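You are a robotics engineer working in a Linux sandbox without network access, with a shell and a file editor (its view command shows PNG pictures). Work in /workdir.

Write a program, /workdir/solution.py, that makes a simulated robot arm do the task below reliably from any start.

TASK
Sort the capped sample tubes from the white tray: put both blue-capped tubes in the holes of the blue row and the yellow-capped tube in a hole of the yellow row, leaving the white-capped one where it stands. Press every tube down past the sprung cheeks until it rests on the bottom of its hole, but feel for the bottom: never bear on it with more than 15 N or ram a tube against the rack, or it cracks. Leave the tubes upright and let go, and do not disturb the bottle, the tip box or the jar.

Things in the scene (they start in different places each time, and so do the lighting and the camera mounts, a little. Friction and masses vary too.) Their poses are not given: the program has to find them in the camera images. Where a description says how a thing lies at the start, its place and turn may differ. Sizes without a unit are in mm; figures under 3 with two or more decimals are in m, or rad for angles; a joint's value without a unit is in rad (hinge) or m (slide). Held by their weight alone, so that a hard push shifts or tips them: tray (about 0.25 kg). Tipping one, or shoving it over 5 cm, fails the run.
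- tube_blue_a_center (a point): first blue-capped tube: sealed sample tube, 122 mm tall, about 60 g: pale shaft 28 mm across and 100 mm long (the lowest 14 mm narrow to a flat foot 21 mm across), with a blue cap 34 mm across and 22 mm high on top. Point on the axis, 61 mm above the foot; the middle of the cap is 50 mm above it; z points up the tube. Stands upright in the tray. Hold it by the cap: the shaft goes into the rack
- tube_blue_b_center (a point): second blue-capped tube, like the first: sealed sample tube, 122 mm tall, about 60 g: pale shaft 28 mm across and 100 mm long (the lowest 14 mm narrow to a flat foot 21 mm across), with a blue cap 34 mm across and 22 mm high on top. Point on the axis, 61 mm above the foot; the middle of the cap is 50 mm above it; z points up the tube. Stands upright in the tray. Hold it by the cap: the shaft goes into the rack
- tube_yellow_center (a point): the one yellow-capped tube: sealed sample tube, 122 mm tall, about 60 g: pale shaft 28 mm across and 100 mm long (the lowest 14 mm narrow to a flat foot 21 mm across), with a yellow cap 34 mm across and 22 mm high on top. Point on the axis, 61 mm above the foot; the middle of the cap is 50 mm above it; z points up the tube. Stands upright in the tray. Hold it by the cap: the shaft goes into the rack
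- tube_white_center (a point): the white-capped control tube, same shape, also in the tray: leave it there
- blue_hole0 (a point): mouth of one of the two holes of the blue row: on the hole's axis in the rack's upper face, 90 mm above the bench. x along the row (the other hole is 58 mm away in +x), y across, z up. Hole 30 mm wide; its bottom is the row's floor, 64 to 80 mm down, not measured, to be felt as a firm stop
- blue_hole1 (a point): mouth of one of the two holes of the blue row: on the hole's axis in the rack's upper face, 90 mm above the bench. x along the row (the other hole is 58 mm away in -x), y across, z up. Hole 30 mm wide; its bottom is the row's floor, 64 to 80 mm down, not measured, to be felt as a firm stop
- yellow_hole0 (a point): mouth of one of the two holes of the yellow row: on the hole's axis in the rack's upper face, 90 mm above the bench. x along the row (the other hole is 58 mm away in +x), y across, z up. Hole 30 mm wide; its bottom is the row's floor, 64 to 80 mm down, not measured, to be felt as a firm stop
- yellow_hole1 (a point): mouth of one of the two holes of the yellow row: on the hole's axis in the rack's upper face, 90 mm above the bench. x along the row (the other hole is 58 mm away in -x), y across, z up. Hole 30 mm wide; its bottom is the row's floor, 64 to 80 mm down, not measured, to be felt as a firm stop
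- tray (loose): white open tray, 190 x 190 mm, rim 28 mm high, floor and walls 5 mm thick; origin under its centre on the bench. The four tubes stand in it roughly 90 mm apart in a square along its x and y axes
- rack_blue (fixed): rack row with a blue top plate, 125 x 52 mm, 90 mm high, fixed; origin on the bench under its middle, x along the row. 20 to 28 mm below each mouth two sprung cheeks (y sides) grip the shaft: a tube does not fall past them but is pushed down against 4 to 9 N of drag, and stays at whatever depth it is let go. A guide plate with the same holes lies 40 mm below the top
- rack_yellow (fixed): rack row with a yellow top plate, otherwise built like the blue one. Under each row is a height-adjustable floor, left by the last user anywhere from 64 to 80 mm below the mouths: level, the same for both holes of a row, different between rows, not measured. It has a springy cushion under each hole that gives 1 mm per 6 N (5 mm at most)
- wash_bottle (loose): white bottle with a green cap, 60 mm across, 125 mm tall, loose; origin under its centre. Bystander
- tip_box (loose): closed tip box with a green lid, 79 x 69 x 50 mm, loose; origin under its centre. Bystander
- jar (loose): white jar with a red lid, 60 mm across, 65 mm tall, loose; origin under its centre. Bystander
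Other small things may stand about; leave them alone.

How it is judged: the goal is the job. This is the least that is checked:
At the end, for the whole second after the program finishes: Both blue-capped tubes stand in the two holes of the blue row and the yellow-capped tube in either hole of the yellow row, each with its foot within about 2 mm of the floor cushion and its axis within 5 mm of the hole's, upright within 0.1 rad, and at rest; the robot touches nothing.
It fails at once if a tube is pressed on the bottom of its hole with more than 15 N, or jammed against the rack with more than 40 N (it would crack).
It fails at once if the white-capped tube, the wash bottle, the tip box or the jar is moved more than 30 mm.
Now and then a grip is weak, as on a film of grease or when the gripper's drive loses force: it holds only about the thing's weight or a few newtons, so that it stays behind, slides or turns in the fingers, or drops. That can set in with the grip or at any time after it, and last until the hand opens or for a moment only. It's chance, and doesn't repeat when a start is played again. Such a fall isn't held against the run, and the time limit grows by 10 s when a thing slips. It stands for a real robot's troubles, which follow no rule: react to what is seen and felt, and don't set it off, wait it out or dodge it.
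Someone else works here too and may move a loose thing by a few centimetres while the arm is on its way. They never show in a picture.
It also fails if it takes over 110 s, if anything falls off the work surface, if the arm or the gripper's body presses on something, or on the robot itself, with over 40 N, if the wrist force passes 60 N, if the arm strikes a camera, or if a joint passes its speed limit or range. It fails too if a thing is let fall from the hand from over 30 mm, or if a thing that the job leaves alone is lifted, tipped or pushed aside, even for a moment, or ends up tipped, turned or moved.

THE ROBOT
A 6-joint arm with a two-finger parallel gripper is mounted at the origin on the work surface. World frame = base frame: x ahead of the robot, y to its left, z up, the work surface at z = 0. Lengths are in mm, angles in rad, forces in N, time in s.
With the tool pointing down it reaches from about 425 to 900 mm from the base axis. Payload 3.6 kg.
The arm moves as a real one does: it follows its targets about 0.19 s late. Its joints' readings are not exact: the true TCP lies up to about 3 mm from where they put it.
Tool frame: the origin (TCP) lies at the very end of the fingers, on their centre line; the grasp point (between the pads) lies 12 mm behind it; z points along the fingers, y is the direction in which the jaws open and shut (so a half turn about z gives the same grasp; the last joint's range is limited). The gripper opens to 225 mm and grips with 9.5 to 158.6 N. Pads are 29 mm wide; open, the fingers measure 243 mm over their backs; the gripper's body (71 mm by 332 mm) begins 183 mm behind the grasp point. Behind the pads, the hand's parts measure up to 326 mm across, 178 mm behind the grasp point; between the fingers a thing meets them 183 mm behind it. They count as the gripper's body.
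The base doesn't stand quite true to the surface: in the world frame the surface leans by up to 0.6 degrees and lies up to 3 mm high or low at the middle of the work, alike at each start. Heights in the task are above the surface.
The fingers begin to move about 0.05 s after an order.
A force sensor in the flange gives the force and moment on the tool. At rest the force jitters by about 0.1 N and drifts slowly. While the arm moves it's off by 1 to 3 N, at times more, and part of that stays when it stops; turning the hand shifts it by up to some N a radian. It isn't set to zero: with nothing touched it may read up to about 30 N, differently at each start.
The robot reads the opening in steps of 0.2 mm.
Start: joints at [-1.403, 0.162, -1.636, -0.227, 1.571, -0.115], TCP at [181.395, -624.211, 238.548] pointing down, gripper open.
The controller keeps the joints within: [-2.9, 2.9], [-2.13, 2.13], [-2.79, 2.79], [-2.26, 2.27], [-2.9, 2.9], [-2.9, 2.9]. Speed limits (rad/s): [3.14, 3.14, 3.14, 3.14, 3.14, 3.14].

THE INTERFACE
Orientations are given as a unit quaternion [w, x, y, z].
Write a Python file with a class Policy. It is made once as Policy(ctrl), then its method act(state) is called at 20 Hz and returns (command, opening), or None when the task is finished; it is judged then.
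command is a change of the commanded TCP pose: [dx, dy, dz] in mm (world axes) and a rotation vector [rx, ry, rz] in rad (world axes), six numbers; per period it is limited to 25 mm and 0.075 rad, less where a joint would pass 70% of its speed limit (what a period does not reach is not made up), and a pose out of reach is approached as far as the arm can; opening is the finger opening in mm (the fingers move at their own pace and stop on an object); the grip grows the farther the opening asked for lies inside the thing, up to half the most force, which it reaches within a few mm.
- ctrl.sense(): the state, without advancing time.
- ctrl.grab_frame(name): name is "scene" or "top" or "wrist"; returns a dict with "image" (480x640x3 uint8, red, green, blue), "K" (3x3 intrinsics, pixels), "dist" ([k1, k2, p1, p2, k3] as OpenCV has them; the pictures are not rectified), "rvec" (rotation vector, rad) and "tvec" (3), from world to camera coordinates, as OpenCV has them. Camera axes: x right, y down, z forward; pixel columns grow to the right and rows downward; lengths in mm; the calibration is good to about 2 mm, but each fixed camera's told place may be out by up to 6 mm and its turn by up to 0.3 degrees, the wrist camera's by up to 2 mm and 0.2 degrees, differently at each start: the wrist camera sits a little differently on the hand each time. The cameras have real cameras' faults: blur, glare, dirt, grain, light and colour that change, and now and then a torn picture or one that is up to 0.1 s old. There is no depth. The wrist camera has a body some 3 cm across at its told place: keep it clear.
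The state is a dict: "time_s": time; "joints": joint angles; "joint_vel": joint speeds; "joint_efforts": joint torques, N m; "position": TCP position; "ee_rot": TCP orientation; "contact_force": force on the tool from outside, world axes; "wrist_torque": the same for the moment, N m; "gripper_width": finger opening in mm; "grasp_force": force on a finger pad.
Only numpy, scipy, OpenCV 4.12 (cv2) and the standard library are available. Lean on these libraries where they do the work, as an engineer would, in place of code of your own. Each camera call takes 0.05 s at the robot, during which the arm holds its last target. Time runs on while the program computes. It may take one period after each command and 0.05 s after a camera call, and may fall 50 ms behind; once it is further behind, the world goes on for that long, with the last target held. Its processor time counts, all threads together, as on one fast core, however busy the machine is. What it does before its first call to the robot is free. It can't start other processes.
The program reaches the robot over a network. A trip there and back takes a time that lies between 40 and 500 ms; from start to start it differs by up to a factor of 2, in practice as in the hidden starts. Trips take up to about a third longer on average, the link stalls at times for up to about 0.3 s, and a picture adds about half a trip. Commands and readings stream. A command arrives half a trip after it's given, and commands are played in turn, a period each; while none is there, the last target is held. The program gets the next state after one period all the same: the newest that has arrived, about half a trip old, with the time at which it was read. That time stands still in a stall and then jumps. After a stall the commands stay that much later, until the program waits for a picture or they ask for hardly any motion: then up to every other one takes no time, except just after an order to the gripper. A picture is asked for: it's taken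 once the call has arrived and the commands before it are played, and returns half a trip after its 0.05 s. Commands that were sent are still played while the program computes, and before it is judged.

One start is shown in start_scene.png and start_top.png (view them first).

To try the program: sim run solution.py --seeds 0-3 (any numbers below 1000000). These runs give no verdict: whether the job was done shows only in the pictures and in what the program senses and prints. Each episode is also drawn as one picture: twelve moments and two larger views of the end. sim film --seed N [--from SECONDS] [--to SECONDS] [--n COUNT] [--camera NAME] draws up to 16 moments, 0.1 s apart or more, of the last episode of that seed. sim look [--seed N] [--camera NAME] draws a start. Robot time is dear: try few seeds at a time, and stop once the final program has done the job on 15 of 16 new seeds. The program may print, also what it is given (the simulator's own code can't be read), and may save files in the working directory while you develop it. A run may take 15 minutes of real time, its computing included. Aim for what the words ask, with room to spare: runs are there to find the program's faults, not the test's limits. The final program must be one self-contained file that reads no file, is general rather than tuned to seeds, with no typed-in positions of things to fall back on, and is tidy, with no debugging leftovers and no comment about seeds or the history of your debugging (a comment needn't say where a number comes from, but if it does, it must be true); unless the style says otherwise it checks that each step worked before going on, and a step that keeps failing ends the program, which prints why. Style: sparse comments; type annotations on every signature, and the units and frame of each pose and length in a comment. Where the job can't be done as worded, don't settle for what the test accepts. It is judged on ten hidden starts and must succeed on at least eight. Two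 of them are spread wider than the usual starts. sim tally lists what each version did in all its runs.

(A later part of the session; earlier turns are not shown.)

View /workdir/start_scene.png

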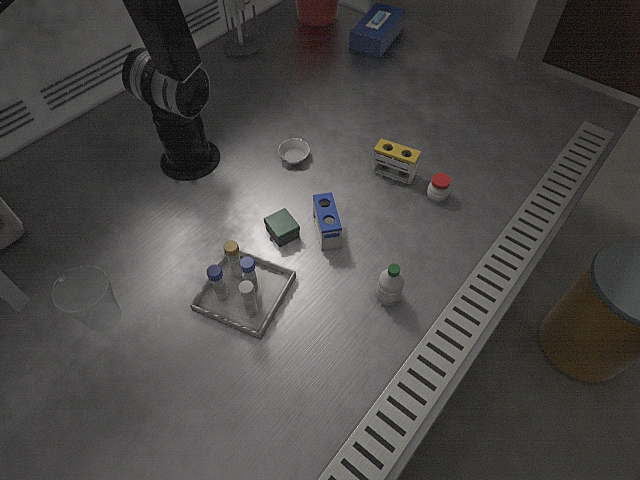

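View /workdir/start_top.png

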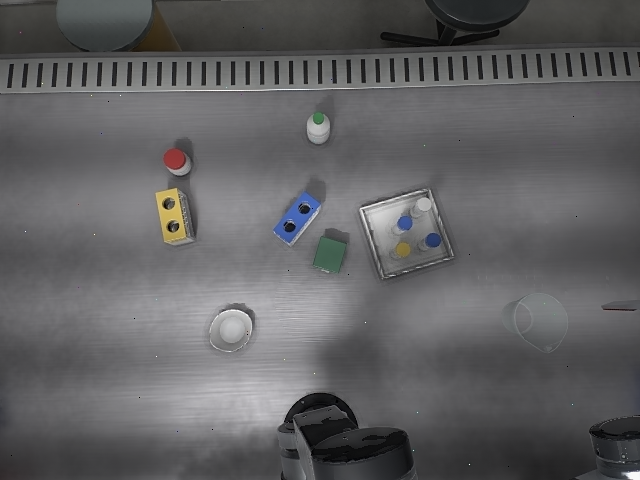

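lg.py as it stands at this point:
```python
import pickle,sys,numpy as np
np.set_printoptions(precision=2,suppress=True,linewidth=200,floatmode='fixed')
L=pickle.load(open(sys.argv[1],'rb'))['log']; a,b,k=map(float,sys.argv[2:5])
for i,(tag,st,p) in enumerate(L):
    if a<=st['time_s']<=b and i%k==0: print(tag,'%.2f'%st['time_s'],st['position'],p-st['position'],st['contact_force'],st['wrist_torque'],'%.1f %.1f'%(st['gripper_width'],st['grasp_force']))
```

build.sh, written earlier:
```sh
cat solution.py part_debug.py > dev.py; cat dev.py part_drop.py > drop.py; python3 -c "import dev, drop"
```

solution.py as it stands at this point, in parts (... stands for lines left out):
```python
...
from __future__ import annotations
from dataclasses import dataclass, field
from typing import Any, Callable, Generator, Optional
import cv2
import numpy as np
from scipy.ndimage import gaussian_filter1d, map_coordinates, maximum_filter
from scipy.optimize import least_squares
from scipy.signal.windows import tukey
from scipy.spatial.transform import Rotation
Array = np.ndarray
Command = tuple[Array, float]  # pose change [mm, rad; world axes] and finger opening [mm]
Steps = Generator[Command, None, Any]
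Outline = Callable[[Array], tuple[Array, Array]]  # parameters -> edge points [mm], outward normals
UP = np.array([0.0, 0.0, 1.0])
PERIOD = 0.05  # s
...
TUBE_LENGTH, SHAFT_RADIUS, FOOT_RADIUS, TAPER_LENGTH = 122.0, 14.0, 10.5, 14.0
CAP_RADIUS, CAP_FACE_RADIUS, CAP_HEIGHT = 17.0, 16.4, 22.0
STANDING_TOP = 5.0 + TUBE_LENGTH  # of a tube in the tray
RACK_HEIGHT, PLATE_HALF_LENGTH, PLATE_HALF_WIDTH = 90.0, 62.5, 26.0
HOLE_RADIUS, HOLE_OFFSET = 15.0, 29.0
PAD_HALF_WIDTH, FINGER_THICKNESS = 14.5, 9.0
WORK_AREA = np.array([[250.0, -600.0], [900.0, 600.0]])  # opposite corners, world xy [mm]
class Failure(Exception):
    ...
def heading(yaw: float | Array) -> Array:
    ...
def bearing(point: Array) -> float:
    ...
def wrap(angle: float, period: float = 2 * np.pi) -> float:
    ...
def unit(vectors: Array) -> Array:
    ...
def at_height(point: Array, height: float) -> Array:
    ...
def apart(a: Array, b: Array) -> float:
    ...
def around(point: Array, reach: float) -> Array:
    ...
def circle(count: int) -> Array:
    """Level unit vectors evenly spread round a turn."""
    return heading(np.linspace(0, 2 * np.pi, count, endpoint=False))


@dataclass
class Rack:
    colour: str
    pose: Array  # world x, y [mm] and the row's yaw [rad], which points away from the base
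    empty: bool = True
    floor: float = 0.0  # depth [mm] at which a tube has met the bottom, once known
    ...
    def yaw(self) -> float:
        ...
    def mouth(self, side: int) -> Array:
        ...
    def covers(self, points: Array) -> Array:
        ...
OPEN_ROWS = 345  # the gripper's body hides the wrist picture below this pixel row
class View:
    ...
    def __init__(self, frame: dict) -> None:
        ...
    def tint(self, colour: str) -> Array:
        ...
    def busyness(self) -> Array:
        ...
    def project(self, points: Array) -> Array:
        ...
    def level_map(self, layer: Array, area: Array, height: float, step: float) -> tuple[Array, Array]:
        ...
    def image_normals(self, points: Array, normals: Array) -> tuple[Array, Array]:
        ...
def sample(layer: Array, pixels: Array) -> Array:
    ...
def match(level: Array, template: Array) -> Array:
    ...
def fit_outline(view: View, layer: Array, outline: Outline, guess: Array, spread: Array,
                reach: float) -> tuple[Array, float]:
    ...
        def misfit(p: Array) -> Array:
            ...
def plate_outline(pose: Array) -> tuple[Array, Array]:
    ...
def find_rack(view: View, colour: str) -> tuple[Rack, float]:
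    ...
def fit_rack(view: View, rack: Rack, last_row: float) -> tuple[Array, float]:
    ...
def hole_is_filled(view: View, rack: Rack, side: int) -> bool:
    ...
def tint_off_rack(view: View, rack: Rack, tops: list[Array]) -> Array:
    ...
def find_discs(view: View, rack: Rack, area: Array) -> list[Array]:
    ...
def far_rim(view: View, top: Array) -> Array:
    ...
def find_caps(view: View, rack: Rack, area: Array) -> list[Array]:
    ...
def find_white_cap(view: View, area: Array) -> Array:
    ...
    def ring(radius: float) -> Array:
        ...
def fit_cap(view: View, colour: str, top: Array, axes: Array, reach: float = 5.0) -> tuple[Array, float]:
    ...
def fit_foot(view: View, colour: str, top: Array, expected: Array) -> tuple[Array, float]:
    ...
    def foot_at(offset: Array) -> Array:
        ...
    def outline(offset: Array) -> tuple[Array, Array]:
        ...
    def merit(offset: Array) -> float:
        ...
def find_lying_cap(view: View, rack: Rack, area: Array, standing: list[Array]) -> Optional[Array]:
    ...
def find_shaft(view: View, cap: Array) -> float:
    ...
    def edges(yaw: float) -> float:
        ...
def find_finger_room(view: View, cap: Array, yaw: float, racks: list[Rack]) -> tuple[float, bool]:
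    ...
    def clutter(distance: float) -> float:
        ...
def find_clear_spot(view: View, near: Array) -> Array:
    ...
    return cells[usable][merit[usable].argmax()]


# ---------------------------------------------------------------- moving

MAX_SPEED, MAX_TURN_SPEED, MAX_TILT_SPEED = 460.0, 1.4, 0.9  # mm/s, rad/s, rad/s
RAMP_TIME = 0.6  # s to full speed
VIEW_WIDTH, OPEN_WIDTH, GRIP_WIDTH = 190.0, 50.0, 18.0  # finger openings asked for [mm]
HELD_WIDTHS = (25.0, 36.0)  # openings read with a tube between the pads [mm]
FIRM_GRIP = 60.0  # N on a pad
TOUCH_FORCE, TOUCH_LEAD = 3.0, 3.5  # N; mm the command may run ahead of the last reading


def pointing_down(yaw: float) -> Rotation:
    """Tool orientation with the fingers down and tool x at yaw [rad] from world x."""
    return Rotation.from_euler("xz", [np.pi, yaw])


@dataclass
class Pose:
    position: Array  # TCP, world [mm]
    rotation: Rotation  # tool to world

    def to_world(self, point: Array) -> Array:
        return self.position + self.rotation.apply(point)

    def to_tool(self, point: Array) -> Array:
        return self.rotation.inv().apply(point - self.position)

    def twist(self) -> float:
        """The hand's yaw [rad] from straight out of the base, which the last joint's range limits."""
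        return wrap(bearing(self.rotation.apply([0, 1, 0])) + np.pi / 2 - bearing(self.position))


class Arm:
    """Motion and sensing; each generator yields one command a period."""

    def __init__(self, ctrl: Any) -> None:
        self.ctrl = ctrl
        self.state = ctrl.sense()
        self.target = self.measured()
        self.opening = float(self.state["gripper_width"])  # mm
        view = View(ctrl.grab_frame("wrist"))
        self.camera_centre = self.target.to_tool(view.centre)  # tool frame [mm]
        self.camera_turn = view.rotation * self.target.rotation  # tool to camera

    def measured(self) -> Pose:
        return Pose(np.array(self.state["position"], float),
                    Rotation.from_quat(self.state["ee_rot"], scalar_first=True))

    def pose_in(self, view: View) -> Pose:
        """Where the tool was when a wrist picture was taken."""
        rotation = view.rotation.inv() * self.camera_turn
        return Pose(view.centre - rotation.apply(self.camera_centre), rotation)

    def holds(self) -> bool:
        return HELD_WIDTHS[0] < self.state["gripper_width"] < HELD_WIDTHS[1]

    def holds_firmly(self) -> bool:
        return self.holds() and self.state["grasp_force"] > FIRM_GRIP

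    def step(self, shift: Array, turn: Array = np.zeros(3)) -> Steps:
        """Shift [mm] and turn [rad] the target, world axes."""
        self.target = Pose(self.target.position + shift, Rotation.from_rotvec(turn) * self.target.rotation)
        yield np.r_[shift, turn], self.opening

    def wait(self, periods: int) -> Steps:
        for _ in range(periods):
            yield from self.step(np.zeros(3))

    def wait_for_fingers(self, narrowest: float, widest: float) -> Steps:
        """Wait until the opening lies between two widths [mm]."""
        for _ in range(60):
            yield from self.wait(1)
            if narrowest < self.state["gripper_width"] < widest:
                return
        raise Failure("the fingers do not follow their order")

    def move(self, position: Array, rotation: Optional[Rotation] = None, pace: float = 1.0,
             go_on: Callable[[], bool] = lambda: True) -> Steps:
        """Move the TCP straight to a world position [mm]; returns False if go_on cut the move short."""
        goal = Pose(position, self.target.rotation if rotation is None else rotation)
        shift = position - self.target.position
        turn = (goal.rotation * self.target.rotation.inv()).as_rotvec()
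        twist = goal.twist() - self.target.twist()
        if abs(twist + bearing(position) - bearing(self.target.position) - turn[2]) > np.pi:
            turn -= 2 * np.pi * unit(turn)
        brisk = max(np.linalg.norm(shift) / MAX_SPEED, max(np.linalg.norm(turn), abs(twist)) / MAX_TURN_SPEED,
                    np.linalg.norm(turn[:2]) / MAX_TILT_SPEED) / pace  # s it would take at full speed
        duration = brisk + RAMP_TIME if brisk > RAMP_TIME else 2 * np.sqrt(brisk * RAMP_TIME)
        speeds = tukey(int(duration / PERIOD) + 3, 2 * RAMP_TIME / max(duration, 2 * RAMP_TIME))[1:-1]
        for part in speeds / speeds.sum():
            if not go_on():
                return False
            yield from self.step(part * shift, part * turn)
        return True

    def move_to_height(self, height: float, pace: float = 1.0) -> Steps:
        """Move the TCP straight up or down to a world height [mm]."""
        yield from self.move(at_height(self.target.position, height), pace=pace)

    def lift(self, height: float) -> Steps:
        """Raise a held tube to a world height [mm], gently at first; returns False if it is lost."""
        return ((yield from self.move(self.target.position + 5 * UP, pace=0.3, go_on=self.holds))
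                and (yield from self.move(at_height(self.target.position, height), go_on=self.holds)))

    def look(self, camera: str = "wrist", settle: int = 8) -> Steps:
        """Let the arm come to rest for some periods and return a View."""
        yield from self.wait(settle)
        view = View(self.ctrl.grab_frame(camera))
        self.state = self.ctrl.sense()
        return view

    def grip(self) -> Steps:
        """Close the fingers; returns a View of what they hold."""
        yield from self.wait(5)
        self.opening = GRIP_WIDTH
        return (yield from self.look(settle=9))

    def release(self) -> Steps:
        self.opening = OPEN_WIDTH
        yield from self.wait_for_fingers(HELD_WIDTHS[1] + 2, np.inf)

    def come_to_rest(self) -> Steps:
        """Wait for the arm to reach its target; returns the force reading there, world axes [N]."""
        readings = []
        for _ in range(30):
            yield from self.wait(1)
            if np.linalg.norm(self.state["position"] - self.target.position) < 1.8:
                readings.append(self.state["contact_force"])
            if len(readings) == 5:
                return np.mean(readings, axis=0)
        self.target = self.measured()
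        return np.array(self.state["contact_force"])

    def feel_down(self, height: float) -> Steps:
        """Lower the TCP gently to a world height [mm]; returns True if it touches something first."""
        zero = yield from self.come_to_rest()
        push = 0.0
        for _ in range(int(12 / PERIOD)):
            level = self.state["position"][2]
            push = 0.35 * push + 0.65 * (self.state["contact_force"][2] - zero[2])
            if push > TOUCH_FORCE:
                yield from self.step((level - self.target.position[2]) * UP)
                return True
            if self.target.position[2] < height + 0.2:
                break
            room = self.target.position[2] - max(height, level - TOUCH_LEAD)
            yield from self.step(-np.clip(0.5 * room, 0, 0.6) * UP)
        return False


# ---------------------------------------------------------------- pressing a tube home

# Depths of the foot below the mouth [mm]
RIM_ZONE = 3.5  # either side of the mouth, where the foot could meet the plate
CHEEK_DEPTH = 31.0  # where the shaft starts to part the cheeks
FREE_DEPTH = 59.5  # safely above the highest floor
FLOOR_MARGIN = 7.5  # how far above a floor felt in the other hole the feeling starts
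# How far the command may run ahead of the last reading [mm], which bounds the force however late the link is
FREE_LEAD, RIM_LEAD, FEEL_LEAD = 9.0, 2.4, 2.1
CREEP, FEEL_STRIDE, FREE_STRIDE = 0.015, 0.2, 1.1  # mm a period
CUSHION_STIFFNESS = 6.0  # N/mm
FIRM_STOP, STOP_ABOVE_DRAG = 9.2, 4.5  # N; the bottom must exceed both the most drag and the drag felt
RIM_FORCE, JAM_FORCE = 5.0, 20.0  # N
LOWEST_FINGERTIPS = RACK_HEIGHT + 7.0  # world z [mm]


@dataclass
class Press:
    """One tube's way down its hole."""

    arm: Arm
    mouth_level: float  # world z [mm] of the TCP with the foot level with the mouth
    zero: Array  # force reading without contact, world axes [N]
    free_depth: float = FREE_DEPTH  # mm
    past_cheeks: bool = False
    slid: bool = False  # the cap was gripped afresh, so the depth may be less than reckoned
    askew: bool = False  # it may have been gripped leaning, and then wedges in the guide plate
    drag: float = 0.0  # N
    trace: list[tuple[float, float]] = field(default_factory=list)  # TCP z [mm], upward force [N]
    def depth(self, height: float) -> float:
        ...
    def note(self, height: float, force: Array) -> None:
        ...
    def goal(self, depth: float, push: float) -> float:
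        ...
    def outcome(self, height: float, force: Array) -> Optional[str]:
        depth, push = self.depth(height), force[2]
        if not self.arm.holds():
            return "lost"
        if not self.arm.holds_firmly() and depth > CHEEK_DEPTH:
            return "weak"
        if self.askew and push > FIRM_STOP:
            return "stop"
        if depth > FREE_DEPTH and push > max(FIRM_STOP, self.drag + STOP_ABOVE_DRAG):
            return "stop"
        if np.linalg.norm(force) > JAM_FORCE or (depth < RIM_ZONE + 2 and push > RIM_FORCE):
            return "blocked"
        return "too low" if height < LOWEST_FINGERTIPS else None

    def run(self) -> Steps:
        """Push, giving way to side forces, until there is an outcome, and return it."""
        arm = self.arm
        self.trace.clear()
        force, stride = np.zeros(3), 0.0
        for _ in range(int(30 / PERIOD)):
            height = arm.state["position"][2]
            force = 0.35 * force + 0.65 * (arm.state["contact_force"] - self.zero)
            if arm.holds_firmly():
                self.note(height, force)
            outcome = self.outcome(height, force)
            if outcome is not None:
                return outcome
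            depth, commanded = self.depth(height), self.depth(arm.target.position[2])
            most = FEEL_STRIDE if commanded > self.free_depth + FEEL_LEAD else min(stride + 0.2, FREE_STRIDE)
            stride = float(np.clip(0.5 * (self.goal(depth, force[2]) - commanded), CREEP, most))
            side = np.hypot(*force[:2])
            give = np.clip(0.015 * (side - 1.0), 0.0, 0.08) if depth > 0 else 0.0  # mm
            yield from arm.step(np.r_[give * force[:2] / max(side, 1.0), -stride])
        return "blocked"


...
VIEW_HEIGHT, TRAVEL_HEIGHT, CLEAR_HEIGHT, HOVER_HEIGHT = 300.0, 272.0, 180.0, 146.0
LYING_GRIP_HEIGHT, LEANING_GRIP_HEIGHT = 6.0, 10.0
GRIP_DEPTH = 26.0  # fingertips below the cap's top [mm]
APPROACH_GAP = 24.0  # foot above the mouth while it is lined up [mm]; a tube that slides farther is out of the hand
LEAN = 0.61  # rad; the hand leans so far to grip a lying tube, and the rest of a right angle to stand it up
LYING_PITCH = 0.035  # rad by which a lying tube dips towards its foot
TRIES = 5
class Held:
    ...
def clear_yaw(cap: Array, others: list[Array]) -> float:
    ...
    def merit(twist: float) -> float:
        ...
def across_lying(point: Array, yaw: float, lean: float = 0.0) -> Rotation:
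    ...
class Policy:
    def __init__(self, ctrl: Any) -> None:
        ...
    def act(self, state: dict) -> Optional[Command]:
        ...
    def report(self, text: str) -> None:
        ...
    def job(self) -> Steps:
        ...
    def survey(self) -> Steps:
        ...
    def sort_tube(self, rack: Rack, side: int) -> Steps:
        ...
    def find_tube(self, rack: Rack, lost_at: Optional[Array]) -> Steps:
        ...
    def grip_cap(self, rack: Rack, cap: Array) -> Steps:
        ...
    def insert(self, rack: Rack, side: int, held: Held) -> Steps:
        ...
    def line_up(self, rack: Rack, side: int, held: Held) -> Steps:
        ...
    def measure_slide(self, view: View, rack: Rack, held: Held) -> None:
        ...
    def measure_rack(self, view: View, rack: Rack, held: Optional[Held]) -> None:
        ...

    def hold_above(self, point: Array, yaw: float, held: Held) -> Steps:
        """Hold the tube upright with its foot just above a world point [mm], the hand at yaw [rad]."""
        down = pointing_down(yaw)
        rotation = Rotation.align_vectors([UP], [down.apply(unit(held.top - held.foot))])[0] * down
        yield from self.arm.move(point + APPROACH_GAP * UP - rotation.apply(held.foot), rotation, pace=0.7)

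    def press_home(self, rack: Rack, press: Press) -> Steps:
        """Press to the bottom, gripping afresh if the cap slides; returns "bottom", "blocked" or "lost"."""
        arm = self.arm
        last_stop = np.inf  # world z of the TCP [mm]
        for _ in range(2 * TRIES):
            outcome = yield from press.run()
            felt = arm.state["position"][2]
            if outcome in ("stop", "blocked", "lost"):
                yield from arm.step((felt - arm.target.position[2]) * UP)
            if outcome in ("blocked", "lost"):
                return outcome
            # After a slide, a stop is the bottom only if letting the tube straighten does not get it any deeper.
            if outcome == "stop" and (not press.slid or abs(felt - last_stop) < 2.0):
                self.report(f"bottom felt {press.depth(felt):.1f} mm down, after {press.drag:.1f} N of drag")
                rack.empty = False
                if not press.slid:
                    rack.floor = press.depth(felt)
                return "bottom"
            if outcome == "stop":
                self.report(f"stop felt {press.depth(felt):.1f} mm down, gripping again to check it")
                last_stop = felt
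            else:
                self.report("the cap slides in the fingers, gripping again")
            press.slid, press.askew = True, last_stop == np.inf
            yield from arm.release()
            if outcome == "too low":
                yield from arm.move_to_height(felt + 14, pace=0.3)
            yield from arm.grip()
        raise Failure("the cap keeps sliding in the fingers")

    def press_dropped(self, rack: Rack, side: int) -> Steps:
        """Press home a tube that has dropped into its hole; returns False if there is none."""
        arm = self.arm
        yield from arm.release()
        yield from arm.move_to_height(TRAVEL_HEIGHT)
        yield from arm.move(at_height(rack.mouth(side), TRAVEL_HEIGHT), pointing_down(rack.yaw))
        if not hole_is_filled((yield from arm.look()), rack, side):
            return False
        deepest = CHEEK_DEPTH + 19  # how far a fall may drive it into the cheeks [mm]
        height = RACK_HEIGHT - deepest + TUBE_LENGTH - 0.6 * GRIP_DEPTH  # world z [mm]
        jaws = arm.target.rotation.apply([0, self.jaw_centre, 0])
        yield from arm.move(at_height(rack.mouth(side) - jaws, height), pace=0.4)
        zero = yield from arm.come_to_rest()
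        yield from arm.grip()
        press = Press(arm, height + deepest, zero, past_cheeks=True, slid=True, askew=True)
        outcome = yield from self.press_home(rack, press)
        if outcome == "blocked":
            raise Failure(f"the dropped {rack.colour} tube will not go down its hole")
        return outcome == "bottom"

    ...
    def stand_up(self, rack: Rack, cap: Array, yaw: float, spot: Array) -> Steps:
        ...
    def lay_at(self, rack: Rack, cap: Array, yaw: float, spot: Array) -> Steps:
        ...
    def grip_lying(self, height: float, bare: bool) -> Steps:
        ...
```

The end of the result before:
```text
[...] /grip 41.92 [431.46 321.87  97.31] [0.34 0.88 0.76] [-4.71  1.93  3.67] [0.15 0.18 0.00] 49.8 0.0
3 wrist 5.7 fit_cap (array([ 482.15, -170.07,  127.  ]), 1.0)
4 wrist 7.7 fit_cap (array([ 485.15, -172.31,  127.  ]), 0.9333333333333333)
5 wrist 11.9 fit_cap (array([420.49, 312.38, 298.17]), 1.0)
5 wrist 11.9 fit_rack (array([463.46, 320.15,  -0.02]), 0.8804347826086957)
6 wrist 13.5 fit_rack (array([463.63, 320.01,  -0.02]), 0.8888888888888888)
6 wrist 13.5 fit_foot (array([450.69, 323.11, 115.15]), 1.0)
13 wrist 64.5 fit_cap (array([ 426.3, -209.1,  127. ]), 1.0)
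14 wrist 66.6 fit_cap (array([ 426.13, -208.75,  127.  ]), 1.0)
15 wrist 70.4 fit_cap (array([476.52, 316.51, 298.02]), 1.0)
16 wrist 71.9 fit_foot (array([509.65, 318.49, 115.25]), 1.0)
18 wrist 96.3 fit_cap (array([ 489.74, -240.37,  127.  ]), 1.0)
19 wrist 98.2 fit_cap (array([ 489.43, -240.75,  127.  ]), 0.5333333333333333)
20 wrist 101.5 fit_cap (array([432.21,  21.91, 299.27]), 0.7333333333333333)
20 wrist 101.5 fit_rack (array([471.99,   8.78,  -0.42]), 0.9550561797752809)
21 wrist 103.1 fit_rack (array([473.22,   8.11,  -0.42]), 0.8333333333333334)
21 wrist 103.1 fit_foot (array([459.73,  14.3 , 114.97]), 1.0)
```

```bash
cd /workdir && python3 - <<'E'
s=open('solution.py').read()
def rep(a,b):
    global s
    assert s.count(a)==1,(s.count(a),a)
    s=s.replace(a,b)
rep('''    slid: bool = False  # the cap was gripped afresh, so the depth may be less than reckoned
    askew: bool = False  # it may have been gripped leaning, and then wedges in the guide plate
''','''    slack: float = 0.0  # mm by which the foot may be higher than reckoned, because the cap slid
    askew: bool = False  # gripped afresh above the guide plate, the tube may lean and wedge in it
''')
rep('''        if self.askew and push > FIRM_STOP:
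            return "stop"
        if depth > FREE_DEPTH and push > max(FIRM_STOP, self.drag + STOP_ABOVE_DRAG):
            return "stop"
''','''        if self.askew and depth - self.slack < GUIDE_DEPTH and push > FIRM_STOP:
            return "wedged"
        if depth > FREE_DEPTH and push > max(FIRM_STOP, self.drag + STOP_ABOVE_DRAG):
            return "bottom"
''')
rep('''FREE_DEPTH = 59.5 ''','''GUIDE_DEPTH = 58.0  # where the whole taper is through the guide plate
FREE_DEPTH = 59.5 ''')
rep('''            return "weak"''','''            return "slipping"''')
rep('''        return "too low" if height''','''        return "slid through" if height''')
rep('''    def run(self) -> Steps:
        """Push, giving''','''    def grip_afresh(self, outcome: str) -> Steps:
        """Let go, which also lets the tube straighten, and grip it again."""
        arm = self.arm
        yield from arm.release()
        if outcome == "slid through":
            self.slack = np.inf
            yield from arm.move_to_height(LOWEST_FINGERTIPS + 14, pace=0.3)
        else:
            last_firm = self.depth(self.trace[-1][0]) if self.trace else 0.0
            self.slack += self.depth(arm.target.position[2]) - max(last_firm, self.held_from)
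        self.held_from = self.depth(arm.target.position[2])
        self.askew = outcome != "wedged"
        yield from arm.grip()

    def run(self) -> Steps:
        """Push, giving''')
rep('''    drag: float = 0.0  # N
''','''    held_from: float = CHEEK_DEPTH  # depth [mm] from which the present grip has had to push
    drag: float = 0.0  # N
''')
a=s.index('    def press_home(self'); b=s.index('    def press_dropped')
s=s[:a]+'''    def press_home(self, rack: Rack, press: Press) -> Steps:
        """Press to the bottom, gripping afresh where need be; returns "bottom", "blocked" or "lost"."""
        arm = self.arm
        for _ in range(TRIES + 2):
            outcome = yield from press.run()
            felt = arm.state["position"][2]
            if outcome == "bottom":
                self.report(f"bottom felt {press.depth(felt):.1f} mm down, after {press.drag:.1f} N of drag")
                rack.empty, rack.floor = False, press.depth(felt) - press.slack
            if outcome in ("bottom", "blocked", "lost"):
                yield from arm.step((felt - arm.target.position[2]) * UP)
                return outcome
            self.report(f"{outcome} {press.depth(felt):.0f} mm down, gripping again")
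            yield from press.grip_afresh(outcome)
        raise Failure("the cap keeps sliding in the fingers")

'''+s[b:]
rep('''        press = Press(arm, height + deepest, zero, past_cheeks=True, slid=True, askew=True)
''','''        press = Press(arm, height + deepest, zero, past_cheeks=True, slack=deepest - CHEEK_DEPTH, askew=True,
                      held_from=deepest)
''')
rep("floor: float = 0.0  # depth [mm] at which a tube has met the bottom, once known","floor: float = 0.0  # depth [mm] that a tube in it is known to have reached")
open('solution.py','w').write(s)
E
awk 'length>120{print FILENAME": "FNR}' solution.py; sh build.sh; sim run weakrig.py --seeds 27-28
```

```text
seed 27: ran (95.24 s, 0.2 s of it while the program computed)
  peaks (forces smoothed over 0.04 s; joint_speed as a share of its limit): {'wrist_N': 17.4, 'joint_speed': 0.45}
  printed:
     20.5 s  slipping 31 mm down, gripping again
     32.8 s  bottom felt 85.6 mm down, after 2.4 N of drag
     34.2 s  blue tube seated
     62.5 s  bottom felt 84.0 mm down, after 2.0 N of drag
     63.9 s  blue tube seated
     82.2 s  slipping 31 mm down, gripping again
     92.3 s  bottom felt 77.1 mm down, after 2.3 N of drag
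     93.7 s  yellow tube seated
     93.7 s  all three tubes are seated
    /workdir/d/r_222187_331.pkl
seed 28: ran (83.22 s, 0.26 s of it while the program computed)
  peaks (forces smoothed over 0.04 s; joint_speed as a share of its limit): {'wrist_N': 20.24, 'joint_speed': 0.32}
  printed:
      6.2 s  poor grip (21 N), gripping again
     20.5 s  slipping 31 mm down, gripping again
     30.7 s  bottom felt 85.4 mm down, after 3.3 N of drag
     32.0 s  blue tube seated
     55.6 s  bottom felt 83.8 mm down, after 3.6 N of drag
     56.9 s  blue tube seated
     73.5 s  slipping 31 mm down, gripping again
     80.4 s  bottom felt 71.3 mm down, after 3.1 N of drag
     81.7 s  yellow tube seated
     81.7 s  all three tubes are seated
    /workdir/d/r_222189_1053.pkl
seed 27 drawn, picture: /workdir/pics/film_30_27.png
seed 28 drawn, picture: /workdir/pics/film_30_28.png
2 run
```

```bash
cd /workdir && cat > big.py <<'E'
import pickle,sys,numpy as np
np.set_printoptions(precision=1,suppress=True,linewidth=200)
for fn in sys.argv[1:]:
    L=pickle.load(open(fn,'rb'))['log']; F=np.array([l[1]['contact_force'] for l in L]); t=np.array([l[1]['time_s'] for l in L])
    from scipy.ndimage import median_filter
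    free=np.array([not('run' in l[0] or 'release' in l[0] or 'grip/' in l[0] or l[0].endswith('grip') or l[0].endswith('home')) for l in L])
    B=np.stack([np.interp(t,t[free],median_filter(F[free,k],21)) for k in range(3)],1); d=F-B; n=np.linalg.norm(d,axis=1); print(fn)
    i=0
    while i<len(L):
        if n[i]>7:
            j=i+np.argmax(n[i:i+30]); print('  %.1f'%t[j],L[j][0][-45:],d[j],'z %.0f w %.1f'%(L[j][1]['position'][2],L[j][1]['gripper_width'])); i=j+12
        i+=1
E
python3 big.py d/r_222187_331.pkl d/r_222189_1053.pkl; python3 an.py d/r_222189_1053.pkl g g.png
```

```text
d/r_222187_331.pkl
  8.3 /insert/line_up/lift/move [ 4.5 -1.9 14.4] z 102 w 32.5
  32.9 /release/wait_for_fingers [-4.2 -1.7  9.7] z 101 w 32.5
  40.8 /insert/line_up/lift/move [ 1.6 -2.4 12.1] z 102 w 32.5
  61.0 /insert/press_home/press_home/run [-1.4 -1.5  8.8] z 103 w 32.5
  62.6 /release/wait_for_fingers [-1.5  0.2  9.8] z 103 w 32.5
  70.6 /insert/line_up/lift/move [ 0.2 -1.6 15.5] z 102 w 32.5
  92.3 /release/wait_for_fingers [-2.5 -0.5  9.6] z 110 w 32.5
d/r_222189_1053.pkl
  10.0 /insert/line_up/lift/move [ 1.2 -1.1 16.4] z 102 w 32.5
  30.9 /release/wait_for_fingers [-4.4 -0.  11.2] z 101 w 32.5
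  38.2 /insert/line_up/lift/move [ 0.4 -0.6 20.8] z 102 w 32.5
  55.8 /release/wait_for_fingers [-3.8  0.1 11.4] z 103 w 32.5
  63.2 /insert/line_up/lift/move [-0.2 -0.9 14.8] z 102 w 32.5
  75.4 /insert/press_home/press_home/run [-1.4 -0.3  6.9] z 143 w 32.5
  80.5 /release/wait_for_fingers [-2.1  1.6 10.4] z 115 w 32.5
```

```bash
cd /workdir && python3 lg.py d/r_222189_1053.pkl 35.6 39 1 | cut -c1-190; python3 - <<'E'
import pickle,numpy as np
np.set_printoptions(precision=2,suppress=True,linewidth=200,floatmode='fixed')
L=pickle.load(open('d/r_222189_1053.pkl','rb'))['log']
q0=None
for tag,st,p in L:
    if 37.3<st['time_s']<38.7:
        if q0 is None:q0=np.array(st['joints'])
        print('%.2f'%st['time_s'],(np.array(st['joints'])-q0)*1000,np.array(st['joint_efforts']))
E
```

```text
/grip_cap/look 35.62 [ 538.92 -306.11  151.17] [-1.27  0.60 -5.17] [-10.11   6.93  17.71] [-0.59 -0.42 -0.17] 53.8 0.0
/grip_cap/look 35.67 [ 538.88 -306.24  149.81] [-1.23  0.73 -3.81] [-10.42   6.84  18.17] [-0.56 -0.41 -0.17] 51.4 0.0
/grip_cap/move 35.73 [ 538.79 -306.26  148.94] [-1.45  1.12 -2.94] [-10.41   6.84  17.93] [-0.57 -0.40 -0.18] 50.5 0.0
/grip_cap/move 35.98 [ 538.01 -306.11  147.17] [-0.98  1.34 -1.17] [-10.22   6.94  17.76] [-0.55 -0.39 -0.16] 50.0 0.0
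/grip_cap/move_to_height/move 36.05 [ 537.91 -306.03  146.98] [-0.88  1.26 -1.24] [-9.90  6.81 17.66] [-0.55 -0.40 -0.17] 50.0 0.0
/grip_cap/move_to_height/move 36.11 [ 537.85 -305.98  146.86] [-0.81  1.21 -2.11] [-10.00   6.45  17.98] [-0.55 -0.39 -0.16] 50.0 0.0
/grip_cap/move_to_height/move 36.16 [ 537.80 -305.94  146.78] [-0.77  1.18 -4.10] [-9.89  6.38 17.61] [-0.55 -0.41 -0.18] 50.0 0.0
/grip_cap/move_to_height/move 36.21 [ 537.72 -305.89  146.68] [-0.69  1.12 -7.31] [-9.60  6.21 18.31] [-0.56 -0.42 -0.16] 50.0 0.0
/grip_cap/move_to_height/move 36.26 [ 537.54 -305.75  146.43] [ -0.50   0.98 -11.57] [-9.76  6.28 17.96] [-0.56 -0.40 -0.17] 50.0 0.0
/grip_cap/move_to_height/move 36.31 [ 537.27 -305.56  146.09] [ -0.24   0.79 -16.65] [-10.02   5.98  18.10] [-0.54 -0.39 -0.17] 50.0 0.0
/grip_cap/move_to_height/move 36.34 [ 537.14 -305.45  145.87] [ -0.10   0.68 -22.37] [-10.09   6.27  18.03] [-0.56 -0.39 -0.16] 50.0 0.0
/grip_cap/move_to_height/move 36.41 [ 537.05 -305.39  145.47] [ -0.02   0.62 -27.90] [-10.12   6.56  18.39] [-0.54 -0.40 -0.18] 50.0 0.0
/grip_cap/move_to_height/move 36.46 [ 537.21 -305.51  144.75] [ -0.17   0.74 -32.61] [-9.54  5.94 19.28] [-0.58 -0.42 -0.17] 50.0 0.0
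/grip_cap/move_to_height/move 36.51 [ 537.27 -305.55  143.03] [ -0.24   0.79 -35.39] [-9.87  6.17 19.50] [-0.56 -0.40 -0.18] 50.0 0.0
/grip_cap/move_to_height/move 36.54 [ 537.28 -305.56  141.29] [ -0.25   0.79 -36.96] [-10.14   5.97  19.38] [-0.55 -0.39 -0.17] 50.0 0.0
/grip_cap/move_to_height/move 36.60 [ 537.26 -305.54  137.10] [ -0.23   0.77 -34.85] [-10.29   5.89  19.27] [-0.54 -0.40 -0.17] 50.0 0.0
/grip_cap/move_to_height/move 36.64 [ 537.21 -305.51  133.34] [ -0.18   0.74 -32.08] [-10.77   6.04  19.19] [-0.56 -0.41 -0.16] 50.0 0.0
/grip_cap/move_to_height/move 36.71 [ 537.09 -305.42  126.45] [ -0.06   0.65 -25.45] [-10.11   6.59  17.35] [-0.55 -0.41 -0.17] 50.0 0.0
/grip_cap/grip 36.75 [ 536.98 -305.34  121.98] [  0.05   0.57 -20.98] [-9.78  6.14 16.94] [-0.56 -0.39 -0.15] 50.0 0.0
/grip_cap/grip 36.81 [ 536.84 -305.24  116.03] [  0.19   0.47 -15.03] [-10.04   6.98  17.17] [-0.55 -0.40 -0.16] 50.0 0.0
/grip_cap/grip 36.85 [ 536.76 -305.18  112.28] [  0.27   0.41 -11.28] [-10.08   7.59  17.68] [-0.56 -0.40 -0.16] 50.0 0.0
/grip_cap/grip 36.90 [ 536.69 -305.13  108.57] [ 0.34  0.36 -7.57] [-10.63   6.70  17.30] [-0.56 -0.39 -0.17] 50.0 0.0
/grip_cap/grip 36.95 [ 536.67 -305.11  105.84] [ 0.36  0.34 -4.84] [-10.43   6.64  16.73] [-0.55 -0.40 -0.17] 50.0 0.0
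/grip_cap/grip/look 37.01 [ 536.72 -305.14  103.82] [ 0.32  0.37 -2.82] [-10.56   6.73  17.35] [-0.57 -0.40 -0.15] 50.0 0.0
/grip_cap/grip/look 37.06 [ 536.80 -305.20  102.86] [ 0.23  0.43 -1.86] [-10.44   7.72  17.04] [-0.55 -0.40 -0.17] 50.0 0.0
/grip_cap/grip/look 37.11 [ 536.89 -305.27  102.35] [ 0.14  0.50 -1.35] [-10.72   7.02  17.26] [-0.56 -0.38 -0.16] 50.0 0.0
/grip_cap/grip/look 37.16 [ 536.96 -305.32  102.08] [ 0.07  0.55 -1.08] [-10.15   7.06  17.69] [-0.54 -0.40 -0.16] 50.0 0.0
/grip_cap/grip/look 37.21 [ 537.01 -305.36  101.93] [ 0.03  0.59 -0.93] [-10.36   6.66  17.58] [-0.56 -0.39 -0.16] 50.0 0.0
/grip_cap/grip/look 37.25 [ 537.02 -305.37  101.85] [ 0.01  0.60 -0.85] [-9.93  6.85 17.74] [-0.53 -0.40 -0.17] 47.9 0.0
/grip_cap/grip/look 37.31 [ 537.03 -305.37  101.78] [ 0.01  0.60 -0.78] [-9.92  6.72 17.36] [-0.53 -0.41 -0.16] 41.7 0.0
/grip_cap/grip/look 37.34 [ 537.02 -305.37  101.74] [ 0.01  0.60 -0.74] [-10.13   7.64  17.37] [-0.53 -0.39 -0.16] 37.4 0.0
/grip_cap/grip/look 37.41 [ 537.02 -305.37  101.71] [ 0.01  0.60 -0.71] [-10.10   6.53  18.18] [-0.57 -0.38 -0.16] 32.5 79.4
/insert/line_up/lift/move 37.44 [ 537.03 -305.38  101.71] [ 0.00  0.61 -0.44] [-10.25   6.77  18.04] [-0.56 -0.37 -0.16] 32.5 79.3
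/insert/line_up/lift/move 37.77 [ 537.06 -305.39  101.69] [-0.02  0.62  0.45] [-10.32   6.84  19.76] [-0.53 -0.36 -0.17] 32.5 79.3
/insert/line_up/lift/move 37.82 [ 537.05 -305.40  101.69] [-0.02  0.63  1.81] [-10.23   6.89  19.82] [-0.53 -0.34 -0.16] 32.5 79.3
/insert/line_up/lift/move 37.87 [ 537.06 -305.40  101.69] [-0.02  0.63  3.17] [-10.44   7.02  19.92] [-0.52 -0.35 -0.16] 32.5 79.3
/insert/line_up/lift/move 37.92 [ 537.06 -305.40  101.69] [-0.02  0.63  4.04] [-10.11   6.95  20.02] [-0.52 -0.36 -0.17] 32.5 79.3
/insert/line_up/lift/move 37.98 [ 537.06 -305.40  101.69] [-0.02  0.63  4.31] [-10.26   6.76  19.65] [-0.54 -0.36 -0.17] 32.5 79.3
/insert/line_up/lift/move 38.02 [ 537.06 -305.39  101.69] [-0.03  0.63  4.71] [-10.47   6.44  19.83] [-0.53 -0.36 -0.16] 32.5 79.3
/insert/line_up/lift/move 38.08 [ 537.06 -305.40  101.69] [-0.02  0.63  6.30] [-10.17   6.68  20.07] [-0.53 -0.36 -0.16] 32.5 79.3
/insert/line_up/lift/move 38.12 [ 537.06 -305.40  101.69] [-0.02  0.63  9.72] [-10.21   6.93  19.77] [-0.52 -0.37 -0.16] 32.5 79.3
/insert/line_up/lift/move 38.16 [ 537.04 -305.38  101.68] [-0.00  0.61 15.47] [-9.68  6.55 21.28] [-0.66 -0.48 -0.16] 32.5 79.3
/insert/line_up/lift/move 38.22 [ 536.79 -305.21  101.57] [ 0.24  0.45 23.87] [-9.81  6.25 40.55] [-0.88 -0.47 -0.15] 32.5 79.3
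/insert/line_up/lift/move 38.27 [ 536.45 -304.98  101.59] [ 0.58  0.21 34.72] [-8.71  5.27 33.74] [-1.31 -0.78 -0.15] 32.5 79.3
/insert/line_up/lift/move 38.33 [ 536.02 -304.67  101.63] [ 1.01 -0.10 47.86] [-8.28  3.96 28.80] [-1.79 -1.00 -0.14] 32.5 79.3
/insert/line_up/lift/move 38.36 [ 535.59 -304.30  101.67] [ 1.44 -0.46 62.84] [-7.67  5.35 23.57] [-1.17 -1.16 -0.15] 32.5 79.3
/insert/line_up/lift/move 38.42 [ 533.84 -303.01  101.96] [ 3.19 -1.75 78.74] [-11.21   6.89  13.73] [-0.56 -0.33 -0.16] 32.5 79.3
/insert/line_up/lift/move 38.48 [ 533.08 -302.44  104.65] [ 3.96 -2.33 92.65] [-11.17   7.68  12.69] [-0.51 -0.33 -0.17] 32.5 79.3
/insert/line_up/lift/move 38.52 [ 533.42 -302.70  110.48] [  3.61  -2.07 103.02] [-9.87  7.67 14.59] [-0.54 -0.41 -0.16] 32.5 79.3
/insert/line_up/lift/move 38.58 [ 534.11 -303.21  117.84] [  2.93  -1.56 110.67] [-10.65   7.32  15.55] [-0.60 -0.47 -0.18] 32.5 79.3
/insert/line_up/lift/move 38.63 [ 534.43 -303.45  127.80] [  2.60  -1.32 113.89] [-9.69  8.04 15.80] [-0.58 -0.43 -0.16] 32.5 79.3
/insert/line_up/lift/move 38.67 [ 534.56 -303.54  136.42] [  2.48  -1.23 116.13] [-10.90   9.19  14.69] [-0.56 -0.41 -0.17] 32.5 79.3
/insert/line_up/lift/move 38.73 [ 534.84 -303.75  148.63] [  2.19  -1.02 112.22] [-9.27  7.33 14.73] [-0.57 -0.43 -0.17] 32.5 79.3
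/insert/line_up/lift/move 38.77 [ 535.26 -304.06  162.51] [  1.77  -0.71 104.08] [-9.84  6.99 15.87] [-0.57 -0.43 -0.17] 32.5 79.3
/insert/line_up/lift/move 38.82 [ 535.64 -304.35  174.90] [ 1.39 -0.42 95.10] [-10.51   6.18  16.56] [-0.58 -0.42 -0.17] 32.5 79.3
/insert/line_up/lift/move 38.87 [ 536.08 -304.67  190.15] [ 0.96 -0.10 81.45] [-10.81   7.05  16.23] [-0.58 -0.43 -0.15] 32.5 79.3
/insert/line_up/lift/move 38.92 [ 536.47 -304.96  207.52] [ 0.57  0.19 64.48] [-9.11  6.59 18.09] [-0.58 -0.44 -0.16] 32.5 79.3
/insert/line_up/move 38.98 [ 536.68 -305.12  221.30] [ 0.31  0.70 50.70] [-10.02   6.01  19.13] [-0.58 -0.43 -0.16] 32.5 79.3
37.31 [0.00 0.00 0.00 0.00 0.00 0.00] [ -8.45 -22.93  19.55 -17.92  -0.78   1.91]
37.34 [ 0.00  0.05 -0.06 -0.09  0.00  0.00] [ -8.35 -22.81  19.59 -17.95  -0.79   1.83]
37.41 [-0.00  0.10 -0.11 -0.20  0.00  0.00] [ -8.10 -22.59  19.36 -17.94  -0.73   1.85]
37.44 [-0.00  0.12 -0.11 -0.25 -0.00  0.00] [ -7.82 -22.50  19.37 -17.86  -0.65   1.84]
37.77 [ 0.00  0.18 -0.11 -0.34  0.00 -0.00] [ -6.42 -21.77  18.84 -17.55  -0.40   1.82]
37.82 [-0.00  0.19 -0.11 -0.34 -0.00  0.00] [ -6.20 -21.70  18.71 -17.52  -0.38   1.82]
37.87 [ 0.00  0.19 -0.10 -0.34  0.00  0.00] [ -5.98 -21.63  18.58 -17.38  -0.36   1.86]
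37.92 [-0.00  0.19 -0.10 -0.34 -0.00  0.00] [ -5.87 -21.98  18.76 -17.27  -0.37   1.87]
37.98 [ 0.00  0.19 -0.10 -0.34 -0.00  0.00] [ -5.58 -23.46  19.39 -16.58  -0.36   1.82]
38.02 [ 0.00  0.19 -0.10 -0.35  0.00 -0.00] [ -5.32 -28.12  21.41 -14.92  -0.27   1.84]
38.08 [-0.00  0.19 -0.10 -0.34  0.00 -0.00] [ -5.06 -37.60  25.57 -11.33  -0.18   1.85]
38.12 [ 0.00  0.19 -0.10 -0.34  0.00  0.00] [ -4.93 -48.10  30.63  -6.90  -0.15   1.80]
38.16 [ 0.00  0.18 -0.08 -0.24 -0.00  0.00] [ -4.73 -59.21  36.34  -2.69  -0.18   1.86]
38.22 [-0.00  0.07  0.07  0.80 -0.02  0.00] [ -4.63 -69.16  41.76   0.95  -0.14   1.87]
38.27 [-0.01 -0.34  0.54  2.77 -0.05  0.00] [ -4.72 -68.17  41.94  -0.01  -0.13   1.81]
38.33 [-0.01 -0.89  1.13  5.30 -0.08  0.00] [ -4.68 -72.02  44.36  -0.37  -0.14   1.79]
38.36 [ 0.01 -1.50  1.68  7.87  0.00 -0.00] [ -4.67 -76.24  47.53  -1.20  -0.11   1.78]
38.42 [-0.00 -4.14  3.76 17.87 -0.00 -0.00] [ -4.57 -88.31  58.26  -4.19  -0.14   1.84]
38.48 [-0.00 -9.05  9.05 30.60  0.01  0.00] [ -4.30 -90.29  60.40  -4.32  -0.10   1.82]
38.52 [ -0.00 -17.09  18.66  47.61   0.00  -0.00] [ -4.29 -84.70  57.34  -3.88  -0.09   1.81]
38.58 [ -0.00 -26.68  30.62  67.47  -0.00   0.00] [ -4.32 -84.17  57.57  -2.36  -0.06   1.87]
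38.63 [  0.00 -39.69  48.03  97.51   0.00   0.00] [ -4.35 -86.36  60.78  -2.12  -0.11   1.83]
38.67 [ -0.00 -50.48  63.90 124.40   0.00   0.00] [ -4.28 -86.00  62.14  -2.16  -0.09   1.78]
```

```bash
cd /workdir && python3 - <<'E'
s=open('solution.py').read()
def rep(a,b):
    global s
    assert s.count(a)==1,(s.count(a),a)
    s=s.replace(a,b)
rep('''        """Raise a held tube to a world height [mm], gently at first; returns False if it is lost."""
        return ((yield from self.move(self.target.position + 5 * UP, pace=0.3, go_on=self.holds))
                and (yield from self.move(at_height(self.target.position, height), go_on=self.holds)))
''','''        """Raise a held tube to a world height [mm]; returns False if it is lost."""
        # The wrist is held back at first: it comes unstuck before the shoulder and would press the tube down.
        start, yaw = self.target, bearing(self.target.position)
        lag = Rotation.from_rotvec(WRIST_LAG * heading(yaw - np.pi / 2))
        lever = WRIST_REACH * heading(yaw) - WRIST_DROP * UP
        eased = start.position + 5 * UP + lag.apply(lever) - lever
        return ((yield from self.move(eased, lag * start.rotation, pace=0.6, go_on=self.holds))
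                and (yield from self.move(at_height(start.position, height), start.rotation, go_on=self.holds)))
''')
rep('''VIEW_WIDTH, OPEN_WIDTH''','''WRIST_REACH, WRIST_DROP = 241.0, 388.0  # of the TCP from the fourth joint, pointing down [mm]
WRIST_LAG = 0.01  # rad
VIEW_WIDTH, OPEN_WIDTH''')
open('solution.py','w').write(s)
E
sh build.sh; sim run dev.py --seeds 29-30 | tee o.txt; python3 big.py $(grep -o '/workdir/d/r_.*pkl' o.txt)
```

```text
seed 29: ran (79.21 s, 0.27 s of it while the program computed)
  peaks (forces smoothed over 0.04 s; joint_speed as a share of its limit): {'wrist_N': 11.52, 'joint_speed': 0.34}
  printed:
     27.2 s  bottom felt 82.9 mm down, after 3.5 N of drag
     28.5 s  blue tube seated
     51.1 s  bottom felt 83.2 mm down, after 3.1 N of drag
     52.5 s  blue tube seated
     76.3 s  bottom felt 76.1 mm down, after 3.3 N of drag
     77.7 s  yellow tube seated
     77.7 s  all three tubes are seated
    /workdir/d/r_222368_836.pkl
seed 30: ran (82.45 s, 0.28 s of it while the program computed)
  peaks (forces smoothed over 0.04 s; joint_speed as a share of its limit): {'wrist_N': 11.25, 'joint_speed': 0.31}
  printed:
     24.2 s  bottom felt 75.8 mm down, after 3.4 N of drag
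     25.6 s  blue tube seated
     47.9 s  bottom felt 75.6 mm down, after 3.5 N of drag
     49.2 s  blue tube seated
     54.8 s  poor grip (5 N), gripping again
     79.6 s  bottom felt 82.7 mm down, after 3.1 N of drag
     81.0 s  yellow tube seated
     81.0 s  all three tubes are seated
    /workdir/d/r_222368_266.pkl
seed 29 drawn, picture: /workdir/pics/film_32_29.png
seed 30 drawn, picture: /workdir/pics/film_32_30.png
2 run
/workdir/d/r_222368_836.pkl
  9.1 /insert/line_up/move [-2.6 10.1 -2.2] z 276 w 32.5
  27.2 /release/wait_for_fingers [-4.3 -1.6 11.4] z 104 w 32.5
  51.4 /release/wait_for_fingers [-3.7 -1.3 11.4] z 103 w 32.5
  76.4 /release/wait_for_fingers [-2.3  2.  11. ] z 111 w 32.5
/workdir/d/r_222368_266.pkl
  24.4 /release/wait_for_fingers [-4.4 -0.5 10.5] z 111 w 32.5
  47.9 /release/wait_for_fingers [-5.6 -0.9 10.2] z 111 w 32.5
  71.1 /insert/press_home/run [-3.1 -2.4  6.8] z 147 w 32.5
  79.6 /insert/press_home [-2.2  1.1  9.3] z 104 w 32.5
```

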